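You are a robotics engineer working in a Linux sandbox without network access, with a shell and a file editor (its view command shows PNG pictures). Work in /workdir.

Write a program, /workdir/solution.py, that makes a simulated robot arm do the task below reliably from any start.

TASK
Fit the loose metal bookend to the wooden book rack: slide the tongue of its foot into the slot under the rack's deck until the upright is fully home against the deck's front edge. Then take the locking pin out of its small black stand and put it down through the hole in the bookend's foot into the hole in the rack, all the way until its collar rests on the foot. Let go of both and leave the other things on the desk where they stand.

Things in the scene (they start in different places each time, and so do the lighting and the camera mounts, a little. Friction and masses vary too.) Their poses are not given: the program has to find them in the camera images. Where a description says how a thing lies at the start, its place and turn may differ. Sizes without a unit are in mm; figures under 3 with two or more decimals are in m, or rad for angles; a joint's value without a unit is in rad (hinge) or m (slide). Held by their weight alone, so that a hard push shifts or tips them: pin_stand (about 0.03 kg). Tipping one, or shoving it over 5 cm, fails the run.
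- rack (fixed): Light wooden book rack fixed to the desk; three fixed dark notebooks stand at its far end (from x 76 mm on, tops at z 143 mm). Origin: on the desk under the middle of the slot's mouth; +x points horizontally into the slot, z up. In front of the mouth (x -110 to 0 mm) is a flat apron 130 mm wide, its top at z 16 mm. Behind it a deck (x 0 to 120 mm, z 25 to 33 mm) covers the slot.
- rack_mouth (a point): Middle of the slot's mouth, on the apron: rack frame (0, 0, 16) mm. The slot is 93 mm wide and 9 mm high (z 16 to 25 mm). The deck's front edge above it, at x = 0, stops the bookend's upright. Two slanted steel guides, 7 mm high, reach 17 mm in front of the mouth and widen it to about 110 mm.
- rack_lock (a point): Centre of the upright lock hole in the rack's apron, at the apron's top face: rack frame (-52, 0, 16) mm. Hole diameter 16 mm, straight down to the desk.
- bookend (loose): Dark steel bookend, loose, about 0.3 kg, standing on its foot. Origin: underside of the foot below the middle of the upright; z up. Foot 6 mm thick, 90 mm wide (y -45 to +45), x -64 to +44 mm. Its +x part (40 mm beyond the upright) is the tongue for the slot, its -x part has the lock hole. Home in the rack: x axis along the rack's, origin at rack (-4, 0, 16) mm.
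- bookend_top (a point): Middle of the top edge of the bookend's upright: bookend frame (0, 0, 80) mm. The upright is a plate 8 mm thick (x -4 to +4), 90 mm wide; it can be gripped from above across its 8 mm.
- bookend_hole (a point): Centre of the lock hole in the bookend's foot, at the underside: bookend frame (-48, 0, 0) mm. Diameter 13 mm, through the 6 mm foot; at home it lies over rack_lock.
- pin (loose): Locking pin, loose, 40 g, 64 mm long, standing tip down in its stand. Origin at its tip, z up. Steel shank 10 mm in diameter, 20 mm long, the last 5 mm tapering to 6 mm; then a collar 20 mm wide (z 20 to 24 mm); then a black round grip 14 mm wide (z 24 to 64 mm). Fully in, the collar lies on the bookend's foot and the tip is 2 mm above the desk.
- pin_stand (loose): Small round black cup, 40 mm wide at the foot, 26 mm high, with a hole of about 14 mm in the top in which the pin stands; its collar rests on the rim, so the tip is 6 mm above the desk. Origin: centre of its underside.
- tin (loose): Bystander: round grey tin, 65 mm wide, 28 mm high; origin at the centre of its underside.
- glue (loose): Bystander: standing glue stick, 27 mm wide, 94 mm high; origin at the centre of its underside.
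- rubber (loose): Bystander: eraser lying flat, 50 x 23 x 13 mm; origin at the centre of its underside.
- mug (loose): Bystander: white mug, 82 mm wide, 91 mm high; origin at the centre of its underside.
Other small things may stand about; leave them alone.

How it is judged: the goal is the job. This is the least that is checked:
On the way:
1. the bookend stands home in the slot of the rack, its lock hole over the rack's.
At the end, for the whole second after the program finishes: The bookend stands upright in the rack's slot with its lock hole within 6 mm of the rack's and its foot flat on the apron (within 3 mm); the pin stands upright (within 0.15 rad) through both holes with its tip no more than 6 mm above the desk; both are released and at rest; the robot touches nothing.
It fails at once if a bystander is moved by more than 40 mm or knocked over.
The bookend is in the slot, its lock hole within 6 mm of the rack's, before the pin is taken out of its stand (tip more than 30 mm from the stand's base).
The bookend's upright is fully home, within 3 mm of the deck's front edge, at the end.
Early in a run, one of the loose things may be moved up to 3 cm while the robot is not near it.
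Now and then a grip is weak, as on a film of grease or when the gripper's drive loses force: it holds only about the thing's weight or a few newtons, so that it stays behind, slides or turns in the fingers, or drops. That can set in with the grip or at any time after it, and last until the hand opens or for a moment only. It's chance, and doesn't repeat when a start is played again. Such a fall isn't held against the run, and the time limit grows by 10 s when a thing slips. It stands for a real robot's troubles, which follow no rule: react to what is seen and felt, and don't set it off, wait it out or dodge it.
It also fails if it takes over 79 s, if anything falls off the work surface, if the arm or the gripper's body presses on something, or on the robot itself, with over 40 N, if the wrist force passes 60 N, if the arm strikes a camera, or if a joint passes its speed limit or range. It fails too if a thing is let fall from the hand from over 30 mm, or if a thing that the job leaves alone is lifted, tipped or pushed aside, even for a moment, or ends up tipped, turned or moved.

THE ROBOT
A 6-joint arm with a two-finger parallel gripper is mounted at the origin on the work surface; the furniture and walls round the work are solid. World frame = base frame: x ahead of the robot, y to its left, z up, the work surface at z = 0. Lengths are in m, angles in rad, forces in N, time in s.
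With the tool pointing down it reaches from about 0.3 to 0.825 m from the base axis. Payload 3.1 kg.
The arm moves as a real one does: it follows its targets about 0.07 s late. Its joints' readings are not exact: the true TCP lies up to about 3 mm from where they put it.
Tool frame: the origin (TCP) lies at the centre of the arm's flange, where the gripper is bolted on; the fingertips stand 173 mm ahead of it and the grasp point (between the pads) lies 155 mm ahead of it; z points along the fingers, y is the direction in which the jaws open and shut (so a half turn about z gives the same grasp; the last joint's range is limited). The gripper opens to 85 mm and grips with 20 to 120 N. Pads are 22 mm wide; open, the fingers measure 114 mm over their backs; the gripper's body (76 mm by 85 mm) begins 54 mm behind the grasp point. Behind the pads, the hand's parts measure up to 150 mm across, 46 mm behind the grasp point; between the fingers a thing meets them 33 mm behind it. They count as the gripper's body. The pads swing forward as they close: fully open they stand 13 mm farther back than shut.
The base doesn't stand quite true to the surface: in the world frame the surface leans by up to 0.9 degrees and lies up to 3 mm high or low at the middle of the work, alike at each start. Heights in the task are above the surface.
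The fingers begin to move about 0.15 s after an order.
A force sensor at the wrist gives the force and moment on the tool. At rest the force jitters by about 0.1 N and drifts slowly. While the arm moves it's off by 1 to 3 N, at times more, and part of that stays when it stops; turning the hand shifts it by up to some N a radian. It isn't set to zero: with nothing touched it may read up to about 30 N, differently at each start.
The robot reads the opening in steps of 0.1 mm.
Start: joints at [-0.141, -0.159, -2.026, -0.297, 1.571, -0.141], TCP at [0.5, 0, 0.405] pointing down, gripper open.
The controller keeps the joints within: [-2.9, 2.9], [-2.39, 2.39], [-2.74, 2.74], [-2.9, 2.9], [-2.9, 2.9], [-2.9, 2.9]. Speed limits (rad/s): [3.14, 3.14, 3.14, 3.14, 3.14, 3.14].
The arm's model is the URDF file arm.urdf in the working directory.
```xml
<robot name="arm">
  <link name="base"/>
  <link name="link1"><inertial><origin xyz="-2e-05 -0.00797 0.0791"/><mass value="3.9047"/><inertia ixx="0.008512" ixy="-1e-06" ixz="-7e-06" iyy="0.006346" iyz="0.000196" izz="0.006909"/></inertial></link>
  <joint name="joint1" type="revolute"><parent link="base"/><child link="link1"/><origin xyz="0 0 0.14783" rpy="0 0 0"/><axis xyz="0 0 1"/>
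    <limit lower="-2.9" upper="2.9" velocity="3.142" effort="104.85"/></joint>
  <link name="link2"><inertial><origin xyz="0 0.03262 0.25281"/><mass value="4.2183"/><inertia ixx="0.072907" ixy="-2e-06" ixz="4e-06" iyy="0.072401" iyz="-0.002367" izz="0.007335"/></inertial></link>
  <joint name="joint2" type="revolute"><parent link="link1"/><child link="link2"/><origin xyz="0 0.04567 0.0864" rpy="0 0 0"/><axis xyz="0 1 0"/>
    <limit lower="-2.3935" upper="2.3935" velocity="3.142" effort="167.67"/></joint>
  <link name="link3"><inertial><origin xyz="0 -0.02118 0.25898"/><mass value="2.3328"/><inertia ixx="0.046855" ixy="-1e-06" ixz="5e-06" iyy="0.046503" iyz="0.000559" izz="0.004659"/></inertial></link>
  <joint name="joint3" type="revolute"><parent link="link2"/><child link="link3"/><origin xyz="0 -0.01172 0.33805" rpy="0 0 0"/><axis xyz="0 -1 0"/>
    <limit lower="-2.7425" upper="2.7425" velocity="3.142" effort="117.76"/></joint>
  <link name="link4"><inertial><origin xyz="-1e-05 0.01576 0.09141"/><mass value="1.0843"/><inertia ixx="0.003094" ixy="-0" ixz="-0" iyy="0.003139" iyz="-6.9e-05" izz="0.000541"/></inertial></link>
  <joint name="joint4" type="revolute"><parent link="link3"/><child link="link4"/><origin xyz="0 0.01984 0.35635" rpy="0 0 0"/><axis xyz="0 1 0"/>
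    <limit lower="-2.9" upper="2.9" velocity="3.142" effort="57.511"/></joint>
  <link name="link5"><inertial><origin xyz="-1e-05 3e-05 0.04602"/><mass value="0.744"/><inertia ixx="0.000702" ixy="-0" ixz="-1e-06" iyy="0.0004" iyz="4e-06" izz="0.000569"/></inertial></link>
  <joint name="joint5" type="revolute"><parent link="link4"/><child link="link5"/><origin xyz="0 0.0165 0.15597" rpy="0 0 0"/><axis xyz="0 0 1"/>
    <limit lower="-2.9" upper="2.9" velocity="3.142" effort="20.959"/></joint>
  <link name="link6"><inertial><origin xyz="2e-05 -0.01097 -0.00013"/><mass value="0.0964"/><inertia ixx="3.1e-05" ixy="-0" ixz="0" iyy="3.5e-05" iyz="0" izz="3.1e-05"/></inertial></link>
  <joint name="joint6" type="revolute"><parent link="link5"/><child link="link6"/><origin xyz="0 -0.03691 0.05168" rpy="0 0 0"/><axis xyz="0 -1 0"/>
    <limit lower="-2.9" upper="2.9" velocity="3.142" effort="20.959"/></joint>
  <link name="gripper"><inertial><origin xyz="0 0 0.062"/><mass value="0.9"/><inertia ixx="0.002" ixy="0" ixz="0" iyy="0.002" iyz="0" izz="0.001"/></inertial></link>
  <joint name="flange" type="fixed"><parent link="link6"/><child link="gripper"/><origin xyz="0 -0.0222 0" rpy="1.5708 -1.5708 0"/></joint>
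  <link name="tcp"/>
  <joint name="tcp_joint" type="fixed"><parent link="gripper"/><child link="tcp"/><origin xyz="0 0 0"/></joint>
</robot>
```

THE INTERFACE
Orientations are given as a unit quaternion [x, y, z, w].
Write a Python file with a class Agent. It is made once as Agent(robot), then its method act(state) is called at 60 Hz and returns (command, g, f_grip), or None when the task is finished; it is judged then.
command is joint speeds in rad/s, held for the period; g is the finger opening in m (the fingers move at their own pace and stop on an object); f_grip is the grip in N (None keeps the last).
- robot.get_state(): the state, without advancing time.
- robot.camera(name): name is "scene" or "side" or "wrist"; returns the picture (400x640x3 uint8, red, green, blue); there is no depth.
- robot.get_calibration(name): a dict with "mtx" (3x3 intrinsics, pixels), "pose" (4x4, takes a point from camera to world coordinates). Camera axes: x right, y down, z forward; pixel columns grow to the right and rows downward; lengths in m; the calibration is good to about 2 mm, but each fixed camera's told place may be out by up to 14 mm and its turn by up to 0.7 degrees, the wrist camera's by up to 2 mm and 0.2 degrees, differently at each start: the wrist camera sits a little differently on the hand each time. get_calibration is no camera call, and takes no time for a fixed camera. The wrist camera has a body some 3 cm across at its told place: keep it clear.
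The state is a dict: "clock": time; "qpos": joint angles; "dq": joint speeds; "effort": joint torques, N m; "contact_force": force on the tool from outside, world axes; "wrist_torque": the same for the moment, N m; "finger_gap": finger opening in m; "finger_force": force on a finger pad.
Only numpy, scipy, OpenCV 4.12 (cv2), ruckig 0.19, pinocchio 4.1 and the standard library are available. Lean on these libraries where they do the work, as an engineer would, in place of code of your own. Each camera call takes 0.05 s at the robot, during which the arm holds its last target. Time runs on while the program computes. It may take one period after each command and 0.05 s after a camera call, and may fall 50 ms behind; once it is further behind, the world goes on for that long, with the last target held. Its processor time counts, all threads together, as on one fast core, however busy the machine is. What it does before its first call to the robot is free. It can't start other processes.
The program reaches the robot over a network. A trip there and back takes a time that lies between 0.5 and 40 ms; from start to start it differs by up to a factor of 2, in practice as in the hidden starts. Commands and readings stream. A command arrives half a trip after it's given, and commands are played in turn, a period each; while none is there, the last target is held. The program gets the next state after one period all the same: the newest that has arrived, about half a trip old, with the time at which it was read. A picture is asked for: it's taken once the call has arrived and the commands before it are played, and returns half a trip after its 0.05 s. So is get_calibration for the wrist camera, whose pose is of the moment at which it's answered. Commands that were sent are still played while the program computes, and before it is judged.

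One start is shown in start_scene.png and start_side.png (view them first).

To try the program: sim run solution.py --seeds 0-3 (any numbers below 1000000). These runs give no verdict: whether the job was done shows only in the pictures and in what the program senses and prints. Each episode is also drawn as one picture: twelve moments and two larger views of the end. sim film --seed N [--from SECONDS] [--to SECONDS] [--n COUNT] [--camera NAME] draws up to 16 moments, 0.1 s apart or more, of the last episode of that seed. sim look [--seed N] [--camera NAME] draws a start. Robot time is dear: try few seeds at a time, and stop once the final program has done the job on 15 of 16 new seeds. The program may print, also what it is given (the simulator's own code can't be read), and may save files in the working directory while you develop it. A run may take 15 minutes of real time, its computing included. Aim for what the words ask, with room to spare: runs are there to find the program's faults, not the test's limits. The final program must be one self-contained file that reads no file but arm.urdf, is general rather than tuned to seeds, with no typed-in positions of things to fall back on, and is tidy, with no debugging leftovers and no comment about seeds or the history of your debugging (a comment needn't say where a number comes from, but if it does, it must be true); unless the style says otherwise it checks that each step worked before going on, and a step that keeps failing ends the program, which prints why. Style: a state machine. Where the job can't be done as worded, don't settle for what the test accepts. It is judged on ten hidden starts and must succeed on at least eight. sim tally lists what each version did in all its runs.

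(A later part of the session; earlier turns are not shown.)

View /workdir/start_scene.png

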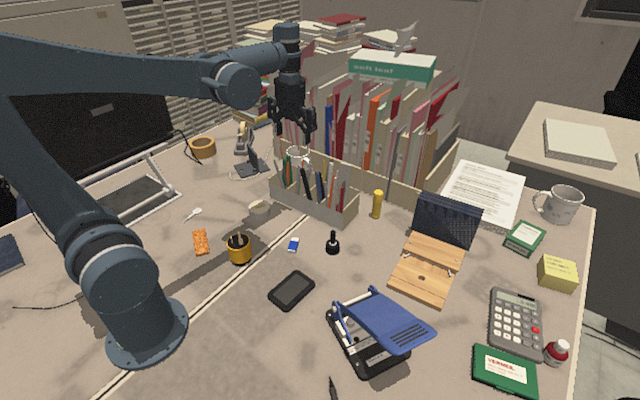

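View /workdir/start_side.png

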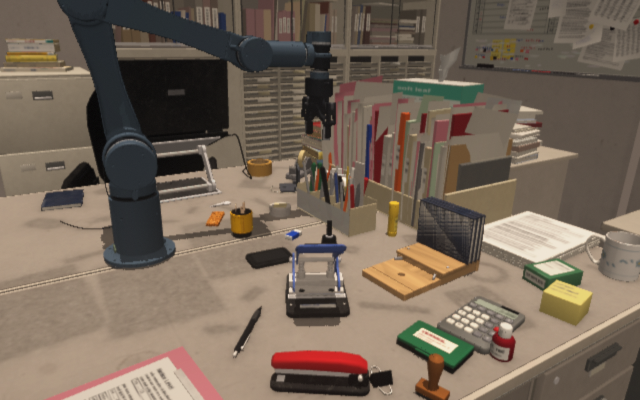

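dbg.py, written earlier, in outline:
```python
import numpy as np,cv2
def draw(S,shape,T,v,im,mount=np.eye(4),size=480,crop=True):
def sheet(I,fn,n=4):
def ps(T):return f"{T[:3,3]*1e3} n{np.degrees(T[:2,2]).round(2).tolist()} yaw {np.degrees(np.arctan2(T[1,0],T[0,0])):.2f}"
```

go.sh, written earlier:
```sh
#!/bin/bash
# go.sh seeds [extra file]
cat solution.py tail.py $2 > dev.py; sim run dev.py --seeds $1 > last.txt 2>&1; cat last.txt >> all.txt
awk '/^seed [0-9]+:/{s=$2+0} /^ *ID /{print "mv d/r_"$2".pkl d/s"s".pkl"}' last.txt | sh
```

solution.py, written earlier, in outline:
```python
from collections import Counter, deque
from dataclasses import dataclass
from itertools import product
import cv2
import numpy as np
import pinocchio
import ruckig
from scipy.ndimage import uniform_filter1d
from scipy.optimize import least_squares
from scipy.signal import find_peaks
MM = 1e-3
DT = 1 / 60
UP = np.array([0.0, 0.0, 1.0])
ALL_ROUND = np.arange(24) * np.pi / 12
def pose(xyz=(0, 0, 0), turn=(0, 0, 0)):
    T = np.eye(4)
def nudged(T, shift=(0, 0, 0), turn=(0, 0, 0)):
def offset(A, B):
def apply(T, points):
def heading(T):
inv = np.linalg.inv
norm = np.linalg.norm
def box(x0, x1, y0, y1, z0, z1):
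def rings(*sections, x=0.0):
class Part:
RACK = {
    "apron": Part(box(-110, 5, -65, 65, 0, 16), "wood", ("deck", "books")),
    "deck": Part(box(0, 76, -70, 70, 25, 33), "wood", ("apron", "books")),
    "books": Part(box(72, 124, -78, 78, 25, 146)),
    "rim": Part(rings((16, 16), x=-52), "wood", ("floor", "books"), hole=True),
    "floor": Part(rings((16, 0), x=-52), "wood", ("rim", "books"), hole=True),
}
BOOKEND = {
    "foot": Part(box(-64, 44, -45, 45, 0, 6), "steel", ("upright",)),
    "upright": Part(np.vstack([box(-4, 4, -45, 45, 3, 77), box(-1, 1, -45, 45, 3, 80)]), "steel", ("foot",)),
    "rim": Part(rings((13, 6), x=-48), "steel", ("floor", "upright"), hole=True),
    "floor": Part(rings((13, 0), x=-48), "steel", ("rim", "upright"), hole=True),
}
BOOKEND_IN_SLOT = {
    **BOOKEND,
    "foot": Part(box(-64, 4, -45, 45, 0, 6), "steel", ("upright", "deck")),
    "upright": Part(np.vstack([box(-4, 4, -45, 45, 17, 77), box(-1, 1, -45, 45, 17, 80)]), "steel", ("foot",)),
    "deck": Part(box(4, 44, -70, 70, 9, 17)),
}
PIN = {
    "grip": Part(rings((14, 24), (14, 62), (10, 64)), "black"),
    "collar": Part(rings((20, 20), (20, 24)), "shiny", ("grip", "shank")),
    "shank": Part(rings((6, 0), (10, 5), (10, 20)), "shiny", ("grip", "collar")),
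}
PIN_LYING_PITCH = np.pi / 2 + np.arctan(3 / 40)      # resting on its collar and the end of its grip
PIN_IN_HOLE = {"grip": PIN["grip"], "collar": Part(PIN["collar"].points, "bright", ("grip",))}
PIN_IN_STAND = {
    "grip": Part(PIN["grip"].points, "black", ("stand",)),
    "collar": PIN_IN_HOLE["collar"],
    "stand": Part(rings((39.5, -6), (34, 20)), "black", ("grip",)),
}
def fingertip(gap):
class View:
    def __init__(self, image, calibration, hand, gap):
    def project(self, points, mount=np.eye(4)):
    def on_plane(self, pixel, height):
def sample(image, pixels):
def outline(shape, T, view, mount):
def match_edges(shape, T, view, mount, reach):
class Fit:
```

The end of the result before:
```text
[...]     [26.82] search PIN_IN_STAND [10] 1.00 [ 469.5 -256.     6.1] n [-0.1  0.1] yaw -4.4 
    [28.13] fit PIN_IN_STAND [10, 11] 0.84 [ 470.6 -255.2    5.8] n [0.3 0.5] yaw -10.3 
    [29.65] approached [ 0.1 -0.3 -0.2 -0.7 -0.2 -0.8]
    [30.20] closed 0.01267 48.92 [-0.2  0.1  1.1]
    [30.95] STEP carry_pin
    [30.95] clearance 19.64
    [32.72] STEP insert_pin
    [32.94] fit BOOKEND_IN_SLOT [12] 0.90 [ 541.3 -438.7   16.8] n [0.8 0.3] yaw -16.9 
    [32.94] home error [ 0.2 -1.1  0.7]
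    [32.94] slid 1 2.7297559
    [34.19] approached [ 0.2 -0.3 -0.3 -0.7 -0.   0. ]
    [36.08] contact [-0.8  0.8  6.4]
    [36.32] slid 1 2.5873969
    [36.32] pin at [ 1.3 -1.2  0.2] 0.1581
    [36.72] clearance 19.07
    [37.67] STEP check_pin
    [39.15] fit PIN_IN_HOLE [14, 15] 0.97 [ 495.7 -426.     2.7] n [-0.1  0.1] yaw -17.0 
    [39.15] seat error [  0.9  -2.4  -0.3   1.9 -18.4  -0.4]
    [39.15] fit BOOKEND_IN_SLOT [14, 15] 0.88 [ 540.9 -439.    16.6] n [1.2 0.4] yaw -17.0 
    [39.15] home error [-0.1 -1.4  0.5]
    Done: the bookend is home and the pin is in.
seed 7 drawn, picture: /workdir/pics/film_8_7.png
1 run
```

```bash
cd /workdir; cat > sm.sh <<'E'
grep -E "^seed.*:.*\(|peaks|failed|Giving|Done|stuck|stopped|crept|Error|Trace|File|closed|pushed|home error|pin at|seat error|grasp|fit PIN_IN_STAND|fit RACK|held " last.txt | sed 's/peaks.*limit)://'
E
time ./go.sh 1-6; sh sm.sh
```

```text
seed 1: ran (31.41 s, 2.06 s of it while the program computed)
   {'wrist_N': 4.19, 'joint_speed': 0.7}
    [5.44] fit RACK [1, 2, 3] 0.99 [ 546.8 -427.5   -0.1] n [0.9 0.3] yaw 9.7 [ 2.5 -1.6 -0.4  1.5  2.  -0.1]
    7.8 s: pick_bookend failed: the arm has no room
    12.3 s: pick_bookend failed: the arm has no room
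    16.7 s: pick_bookend failed: the arm has no room
    21.1 s: pick_bookend failed: the arm has no room
    25.5 s: pick_bookend failed: the arm has no room
    29.9 s: pick_bookend failed: the arm has no room
    Giving up: find_bookend was tried 6 times, for the reasons above.
seed 2: ran (31.32 s, 2.05 s of it while the program computed)
   {'wrist_N': 4.0, 'joint_speed': 0.7}
    [5.45] fit RACK [1, 2, 3] 0.99 [ 583.7 -414.2   -1.1] n [0.7 0.2] yaw -22.4 [ 0.7 -2.1 -0.7  1.8  0.4 -0.2]
    7.8 s: pick_bookend failed: the arm has no room
    12.2 s: pick_bookend failed: the arm has no room
    16.6 s: pick_bookend failed: the arm has no room
    21.0 s: pick_bookend failed: the arm has no room
    25.4 s: pick_bookend failed: the arm has no room
    29.9 s: pick_bookend failed: the arm has no room
    Giving up: find_bookend was tried 6 times, for the reasons above.
seed 3: ran (56.98 s, 1.69 s of it while the program computed)
   {'wrist_N': 15.98, 'joint_speed': 0.7}
    [5.47] fit RACK [1, 2, 3] 0.99 [ 479.5 -454.5    1.5] n [0.8 0.3] yaw -4.0 [ 1.5 -1.  -0.3  1.1  1.1 -0. ]
    [7.93] grasp [-0.0, -0.2, -0.98] -0.9801
    [9.78] grasp [-0.0, -0.2, -0.98] -0.9801
    [13.06] closed 0.006912 88.75 [-0.6  0.3  1.5]
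    [14.92] held [ 0.2  0.4 -1.6 16.2 30.2 -0.4]
    [18.01] held [-0.   0.  -0.3  4.4 18.8  0.1]
    [21.64] pushed to 37.74
    21.6 s: the bookend stuck 38 mm short of home
    [23.26] held [ -0.1   0.1   0.3  -3.6 -10.    1. ]
    [27.71] pushed to -1.949
    [29.32] home error [ 0.1 -1.  -0. ]
    35.1 s: find_pin failed: the pin is nowhere to be seen
    [44.27] fit PIN_IN_STAND [17, 18] 0.96 [ 445.3 -327.     7.3] n [0.4 0.5] yaw 4.8 
    [46.33] closed 0.01267 48.94 [0. 0. 1.]
    [48.92] home error [ 0.2 -0.4  0.5]
    [52.70] pin at [ 0.8 -1.2  0.4] 0.3771
    [55.68] seat error [  1.   -0.3   1.6   8.4 -20.6  -0.5]
    [55.68] home error [ 0.  -0.8  0.8]
    Done: the bookend is home and the pin is in.
seed 4: ran (75.29 s, 3.17 s of it while the program computed)
   {'wrist_N': 27.65, 'joint_speed': 0.7}
    [5.41] fit RACK [1, 2, 3] 0.99 [ 530.7 -297.8   -2.9] n [0.7 0.2] yaw -22.6 [ 1.2 -0.7 -0.3  0.9  1.  -0. ]
    [7.77] grasp [0.2, 0.19, -0.96] 0.9801
    [9.62] grasp [0.2, 0.19, -0.96] 0.9801
    [12.96] closed 0.007488 85.69 [-4.1 -1.2 25.9]
    [14.87] held [  3.2   7.5 -12.7  -3.3  -7.9 -26.6]
    14.9 s: carry_bookend failed: the bookend is not seen in the fingers
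    [20.93] grasp [0.2, 0.19, -0.96] 0.9801
    [22.78] grasp [0.2, 0.19, -0.96] 0.9801
    [26.15] closed 0.007488 85.74 [-3.2 -0.9 25.1]
    [28.07] held [  3.4   7.3 -24.8  -6.3  -6.4 -23.6]
    28.1 s: carry_bookend failed: the bookend is not seen in the fingers
    [34.08] grasp [0.2, 0.19, -0.96] 0.9801
    [35.90] grasp [0.2, 0.19, -0.96] 0.9801
    [39.27] closed 0.0072 86.62 [-5.  -1.5 26.5]
    [41.17] held [ 14.4   3.6  -7.2 135.9 -39.1 -25.8]
    41.2 s: carry_bookend failed: the bookend is not seen in the fingers
    [47.19] grasp [0.2, 0.19, -0.96] 0.9801
    [48.98] grasp [0.2, 0.19, -0.96] 0.9801
    [52.38] closed 0.007056 86.88 [-4.1 -1.4 25.1]
    [54.29] held [ 14.5   3.6  -6.7 136.4 -44.2 -24.6]
    54.3 s: carry_bookend failed: the bookend is not seen in the fingers
    [60.31] grasp [0.2, 0.19, -0.96] 0.9801
    [62.19] grasp [0.2, 0.19, -0.96] 0.9801
    [65.88] closed 0.007056 86.2 [-3.3 -1.3 24.5]
    [67.78] held [ 14.1   3.5  -3.1 110.3 -74.  -23.2]
    67.8 s: carry_bookend failed: the bookend is not seen in the fingers
    73.8 s: pick_bookend failed: the arm has no room
    Giving up: find_bookend was tried 6 times, for the reasons above.
seed 5: ran (52.98 s)
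   {'wrist_N': 4.18, 'joint_speed': 0.39}
    7.8 s: find_rack failed: the rack is nowhere to be seen
    16.7 s: find_rack failed: the rack is nowhere to be seen
    25.4 s: find_rack failed: the rack is nowhere to be seen
    34.2 s: find_rack failed: the rack is nowhere to be seen
    42.8 s: find_rack failed: the rack is nowhere to be seen
    51.7 s: find_rack failed: the rack is nowhere to be seen
    Giving up: find_rack was tried 6 times, for the reasons above.
seed 6: ran (53.59 s, 0.61 s of it while the program computed)
   {'wrist_N': 4.2, 'joint_speed': 0.39}
    8.3 s: find_rack failed: the rack is nowhere to be seen
    16.9 s: find_rack failed: the rack is nowhere to be seen
    25.6 s: find_rack failed: the rack is nowhere to be seen
    34.4 s: find_rack failed: the rack is nowhere to be seen
    43.3 s: find_rack failed: the rack is nowhere to be seen
    52.3 s: find_rack failed: the rack is nowhere to be seen
    Giving up: find_rack was tried 6 times, for the reasons above.

real	3m40.441s
user	0m0.072s
sys	0m0.041s
```

```bash
cd /workdir; cat > t7.py <<'E'
from dbg import *;import solution as S;from solution import *
I=[]
for s in range(1,7):
    R=load(s);print(s);print('\n'.join([l for l in R['log'] if 'search' in l or 'contact' in l or 'fit B' in l][:32 if s==3 else 8 if s==4 else 4]))
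for s,i in ((5,0),(6,0),(4,7),(3,0),(3,13),(3,9)):
    a=load(s)['views'][i];v=View(*a);I.append(a[0][...,::-1]);print(np.median(a[0],(0,1)))
for s in (5,6):
    v=View(*load(s)['views'][0]);I.append(cv2.applyColorMap((v.cues['wood']*100).astype(np.uint8),cv2.COLORMAP_TURBO))
sheet(I,'z.png',3)
E
python t7.py; python dbg.py t 3 19.5 21.8 4
```

View /workdir/z.png

```text
1
[1.40] search RACK [0] 1.00 [ 544.1 -425.3   -0.7] n [0.2 0.1] yaw 10.0 
[5.44] search BOOKEND [0] 0.49 [ 187.5 -411.    -0.6] n [1.5 7.3] yaw -38.2 
[7.84] search BOOKEND [4] 1.00 [619.1 264.   -7.1] n [0.7 0.8] yaw -8.0 
[10.07] search BOOKEND [5] 0.45 [ 190.2 -415.4    0.4] n [0.5 6.6] yaw -38.8 
2
[1.42] search RACK [0] 1.00 [ 580.7 -414.    -0.1] n [0.2 0.1] yaw -22.0 
[5.45] search BOOKEND [0] 0.50 [ 184.6 -415.4   -0.6] n [3.4 9. ] yaw -37.2 
[7.78] search BOOKEND [4] 0.98 [629.4 209.3  -6.8] n [0.9 1.2] yaw -20.0 
[10.02] search BOOKEND [5] 0.46 [ 188.2 -415.2   -2.6] n [1.  6.3] yaw -38.9 
3
[1.40] search RACK [0] 1.00 [ 477.5 -453.3    1.8] n [0.2 0.3] yaw -3.5 
[5.47] search BOOKEND [0] 0.48 [ 188.  -413.3    0.9] n [1.1 6.7] yaw -38.4 
[7.93] search BOOKEND [4] 0.99 [534.9 220.7  -5.5] n [1.1 1.1] yaw -20.1 
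[9.78] search BOOKEND [5] 0.97 [534.3 222.   -4.8] n [0.8 0.9] yaw -20.0 
[10.94] fit BOOKEND [6] 0.99 [534.8 221.9  -4. ] n [0.8 0.9] yaw -20.0 
[10.94] fit BOOKEND_IN_SLOT [6] 0.97 [534.6 222.2  -4.8] n [0.9 0.7] yaw -19.8 
[14.92] fit BOOKEND [7] 0.88 [534.4 221.9 107.5] n [2.6 0. ] yaw -20.0 
[18.01] fit BOOKEND [8] 0.87 [ 416.1 -450.8   63.6] n [1.9 0.1] yaw -4.1 
[20.32] contact [-0.9  0.9  4. ]
[21.62] contact [-15.    5.    7.3]
[23.26] fit BOOKEND [9] 0.87 [ 418.2 -449.8   36. ] n [0.3 0.6] yaw -3.9 
[24.54] contact [-0.2  0.5  3.6]
[27.69] contact [-11.1   4.6  -2.4]
[29.32] fit BOOKEND_IN_SLOT [10] 0.97 [ 475.7 -455.1   17.6] n [1.  0.5] yaw -4.0 
[29.32] search PIN_IN_STAND [0] 0.34 [ 252.8 -299.5    6.3] n [-0.  -0.1] yaw -1.6 
[29.32] search PIN_IN_STAND [0] 0.24 [524.4 -12.7   5.8] n [-0. -0.] yaw -4.9 
[29.32] search PIN_IN_STAND [0] 0.38 [ 250.9 -430.5    5.9] n [-0.  0.] yaw -4.6 
[29.32] search PIN_IN_STAND [4] 0.18 [542.6  41.    6. ] n [-0. -0.] yaw 3.3 
[29.32] search PIN_IN_STAND [4] 0.19 [156.  352.6   6. ] n [0. 0.] yaw 0.6 
[29.32] search PIN_IN_STAND [4] 0.19 [155.9 352.8   6. ] n [0. 0.] yaw 0.7 
[31.23] search PIN_IN_STAND [11] 0.18 [394.4   4.2   6. ] n [0. 0.] yaw -5.3 
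[31.23] search PIN_IN_STAND [11] 0.29 [236.5 -12.7   5.8] n [0. 0.] yaw -3.0 
[31.23] search PIN_IN_STAND [11] 0.35 [223.1  -4.3   6.1] n [ 0. -0.] yaw -1.8 
[32.95] search PIN_IN_STAND [12] 0.30 [ 269.2 -439.     6. ] n [ 0. -0.] yaw -6.9 
[32.95] search PIN_IN_STAND [12] 0.36 [ 269.3 -439.     6.1] n [ 0. -0.] yaw -11.0 
[32.95] search PIN_IN_STAND [12] 0.45 [ 269.1 -440.2    6. ] n [ 0. -0.] yaw -3.6 
[35.12] search PIN_IN_STAND [13] 0.30 [239.4 -53.8   5.9] n [ 0. -0.] yaw 8.4 
[35.12] search PIN_IN_STAND [13] 0.35 [239.7 -53.5   6. ] n [0. 0.] yaw 3.3 
[35.12] search PIN_IN_STAND [13] 0.16 [ 40.3 288.4   6. ] n [0. 0.] yaw 0.8 
[37.18] search PIN_IN_STAND [14] 0.37 [ 291.  -447.8    5.9] n [-0.  0.] yaw 8.8 
[37.18] search PIN_IN_STAND [14] 0.25 [526.1 -14.8   6. ] n [-0. -0.] yaw -2.9 
[37.18] search PIN_IN_STAND [14] 0.42 [ 252.6 -432.5    6.1] n [0. 0.] yaw -0.7 
4
[1.40] search RACK [0] 0.99 [ 529.2 -296.1   -1.6] n [0.1 0.1] yaw -22.5 
[5.41] search BOOKEND [0] 0.51 [ 188.8 -414.3   -0.3] n [2.7 8.8] yaw -37.2 
[7.77] search BOOKEND [4] 1.00 [576.2 187.6  -8.3] n [0.8 1.3] yaw -20.4 
[9.62] search BOOKEND [5] 0.98 [576.5 190.   -7.8] n [0.9 0.9] yaw -20.5 
[10.82] fit BOOKEND [6] 0.89 [577.  190.   -6.8] n [0.9 0.7] yaw -20.5 
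[10.82] fit BOOKEND_IN_SLOT [6] 0.73 [576.9 190.   -7.3] n [1.2 0.7] yaw -20.6 
[14.87] fit BOOKEND [7] 0.01 [571.3 182.1 100.8] n [2.2 1.7] yaw -20.9 
[14.87] fit BOOKEND [7] 0.05 [573.6 187.9 100.1] n [2.4 1.5] yaw -20.5 
5
[1.44] search RACK None
[3.31] search RACK None
[4.64] search RACK None
[6.01] search RACK None
6
[1.43] search RACK [0] 0.38 [ 430.9 -381.4    2.9] n [-0.1  0.1] yaw 169.0 
[3.65] search RACK None
[5.12] search RACK None
[6.47] search RACK None
[132. 121. 105.]
[105.  98.  89.]
[98. 97. 92.]
[124. 116. 105.]
[128. 120. 109.]
[120. 113. 100.]
19.52 [ 413.9 -449.5   87.8] [-0.6 -0.4  0.1  0.2  0.4 -1.1] [ 0.3 -0.   0.5] [ 0.1 -0.4  0.2] 6.9 88
19.59 [ 413.9 -449.5   87.7] [-0.6 -0.4  0.   0.2  0.3 -1.1] [0.4 0.  0.5] [ 0.1 -0.3  0.3] 6.9 88
19.66 [ 413.9 -449.5   87.7] [-0.6 -0.4  0.   0.2  0.3 -1.1] [0.4 0.  0.5] [-0.  -0.3  0.3] 6.9 88
19.73 [ 413.9 -449.5   87.7] [-0.6 -0.4 -0.   0.2  0.3 -1.1] [0.4 0.  0.5] [ 0.1 -0.2  0.3] 6.9 88
19.79 [ 413.9 -449.5   87.7] [-0.6 -0.4  0.1  0.2  0.3 -1.1] [0.5 0.1 0.5] [ 0.  -0.1  0.1] 6.9 88
19.86 [ 413.9 -449.6   87.7] [-0.5 -0.4  0.7 -0.   0.2 -1.1] [0.5 0.2 0.5] [ 0.1 -0.   0.1] 6.9 88
19.93 [ 414.  -449.5   87.2] [-0.4 -0.4  0.9  0.2 -0.4 -1. ] [0.6 0.2 0.5] [-0.1 -0.   0.3] 6.9 88
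19.99 [ 414.  -449.5   86.5] [-0.4 -0.4  0.9  0.4 -0.3 -1. ] [0.7 0.3 0.6] [-0.   0.2 -0. ] 6.9 88
20.06 [ 414.1 -449.6   86. ] [-0.3 -0.4  1.   0.2 -0.4 -0.9] [0.7 0.4 0.6] [-0.3  0.1 -0. ] 6.9 88
20.12 [ 414.5 -449.3   85.4] [ 0.1 -0.1  1.1  0.1 -0.5 -0.1] [0.8 0.4 0.6] [ 0.   0.1 -0.3] 6.9 88
20.19 [ 414.8 -449.1   84.8] [ 0.4  0.1  1.2 -0.  -0.6  0.5] [0.7 0.4 0.6] [-0.1 -0.1 -0.1] 6.9 88
20.26 [ 415.1 -449.1   84.5] [ 0.6  0.   1.6 -0.8 -1.1  0.8] [0.6 0.4 0.6] [-0.5  0.2  2. ] 6.9 88
20.32 [ 415.3 -449.3   84.4] [ 0.9 -0.1  0.  -1.9 -1.7  1. ] [0.5 0.4 0.5] [-0.9  1.1  4.9] 6.9 89
20.39 [ 415.4 -449.3   84.5] [ 1.  -0.2 -0.2 -2.3 -2.1  1.1] [0.4 0.4 0.5] [-0.8  0.6  4.8] 6.9 89
20.46 [ 415.4 -449.4   84.5] [ 1.  -0.2 -0.6 -2.3 -2.   1.1] [0.2 0.5 0.5] [-0.4  0.7  5.1] 6.9 89
20.52 [ 415.4 -449.3   84.4] [ 0.9 -0.1 -0.6 -1.4 -1.3  1.1] [0.  0.5 0.5] [ 1.3 -1.   6.5] 6.9 89
20.59 [ 415.2 -449.    84.3] [ 0.7  0.1 -0.7 -0.1 -0.3  1.1] [-0.1  0.5  0.6] [ 1.1 -0.8  6. ] 6.9 89
20.66 [ 414.9 -448.6   84.3] [ 0.1  0.5 -0.8  1.   0.8  1.8] [-0.2  0.4  0.9] [ 0.9 -1.   5.6] 6.9 89
20.73 [ 414.7 -448.4   84.3] [-1.7  0.9 -0.8  2.   1.6  2. ] [-0.2  0.3  1. ] [ 0.7 -0.7  5.2] 6.9 89
20.79 [ 414.6 -448.2   84.1] [-3.7  1.3 -0.9  1.6  4.1  3.3] [-0.2  0.2  1.3] [ 1.3 -1.2  6.7] 6.9 89
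20.86 [ 414.8 -448.    83.9] [-5.5  1.6 -1.   0.3  9.4  4. ] [ 0.  -0.1  1.6] [-0.6 -0.7  4.3] 6.9 89
20.93 [ 416.6 -447.8   84.3] [-5.7  1.9 -0.6  1.8  7.7  1.5] [ 0.4 -0.3  1.7] [-0.2 -0.  -0.1] 6.9 88
20.99 [ 420.7 -447.7   85.5] [-3.6  2.1  0.6  3.5  0.1  1.8] [ 0.5 -0.6  1.7] [-0.9 -0.3  0.1] 6.9 88
21.06 [ 423.5 -448.7   86.2] [-2.8  1.2  1.3  2.  -2.3  0.8] [ 0.5 -0.9  1.5] [-0.3 -0.1 -0.2] 6.9 88
21.12 [ 425.8 -449.4   86.1] [-2.5  0.7  1.3  1.8 -3.4 -0. ] [ 0.3 -1.   1.3] [ 0.1  0.2 -0.1] 6.9 88
21.19 [ 428.  -449.8   85.8] [-2.3  0.5  1.   1.7 -3.4 -0.4] [ 0.1 -1.   1.1] [ 0.4  0.4 -0.3] 6.9 88
21.26 [ 429.7 -450.3   85.5] [-2.5  0.1  0.7  0.6 -2.1 -0.9] [-0.1 -1.   1. ] [-0.2  0.2 -0.2] 6.9 88
21.32 [ 431.6 -450.7   85.4] [-2.7 -0.2  0.6 -0.2 -1.3 -1.1] [-0.2 -1.   0.9] [-0.2  0.4  0.2] 6.9 88
21.39 [ 433.5 -451.1   85.4] [-2.8 -0.4  0.6 -0.8 -1.  -1.3] [-0.3 -0.9  0.8] [-0.3  0.2  0.7] 6.9 88
21.46 [ 434.6 -451.6   85.1] [-3.7 -0.8  0.4 -3.   2.6 -1.8] [-0.4 -0.7  0.7] [-1.4  0.9  1. ] 6.9 88
21.52 [ 435.1 -452.4   84.8] [-5.2 -1.5  0.1 -5.2  7.3 -3. ] [-0.2 -0.5  0.7] [-6.4  1.3  2.2] 6.9 88
21.59 [ 435.7 -453.    84.2] [-6.6 -1.9 -0.5 -5.   9.7 -4.5] [ 0.2 -0.1  0.8] [-13.2   4.    6. ] 6.9 89
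21.66 [ 436.6 -453.2   83.7] [ 0.5 -2.6 -1.  -4.3 10.6 -5.9] [0.4 0.2 1. ] [-12.1   5.1   7.6] 6.9 89
21.73 [ 436.4 -452.8   83.8] [ 1.2 -2.2 -1.  -3.   8.5 -5.8] [0.3 0.5 1.2] [ 2.2 -5.5  1. ] 6.9 88
21.79 [ 436.1 -451.8   83.9] [ 3.4 -1.4 -0.9 -1.9  5.4 -1.1] [0.3 0.7 1.4] [ 4.4 -7.4  0.1] 6.9 88
```

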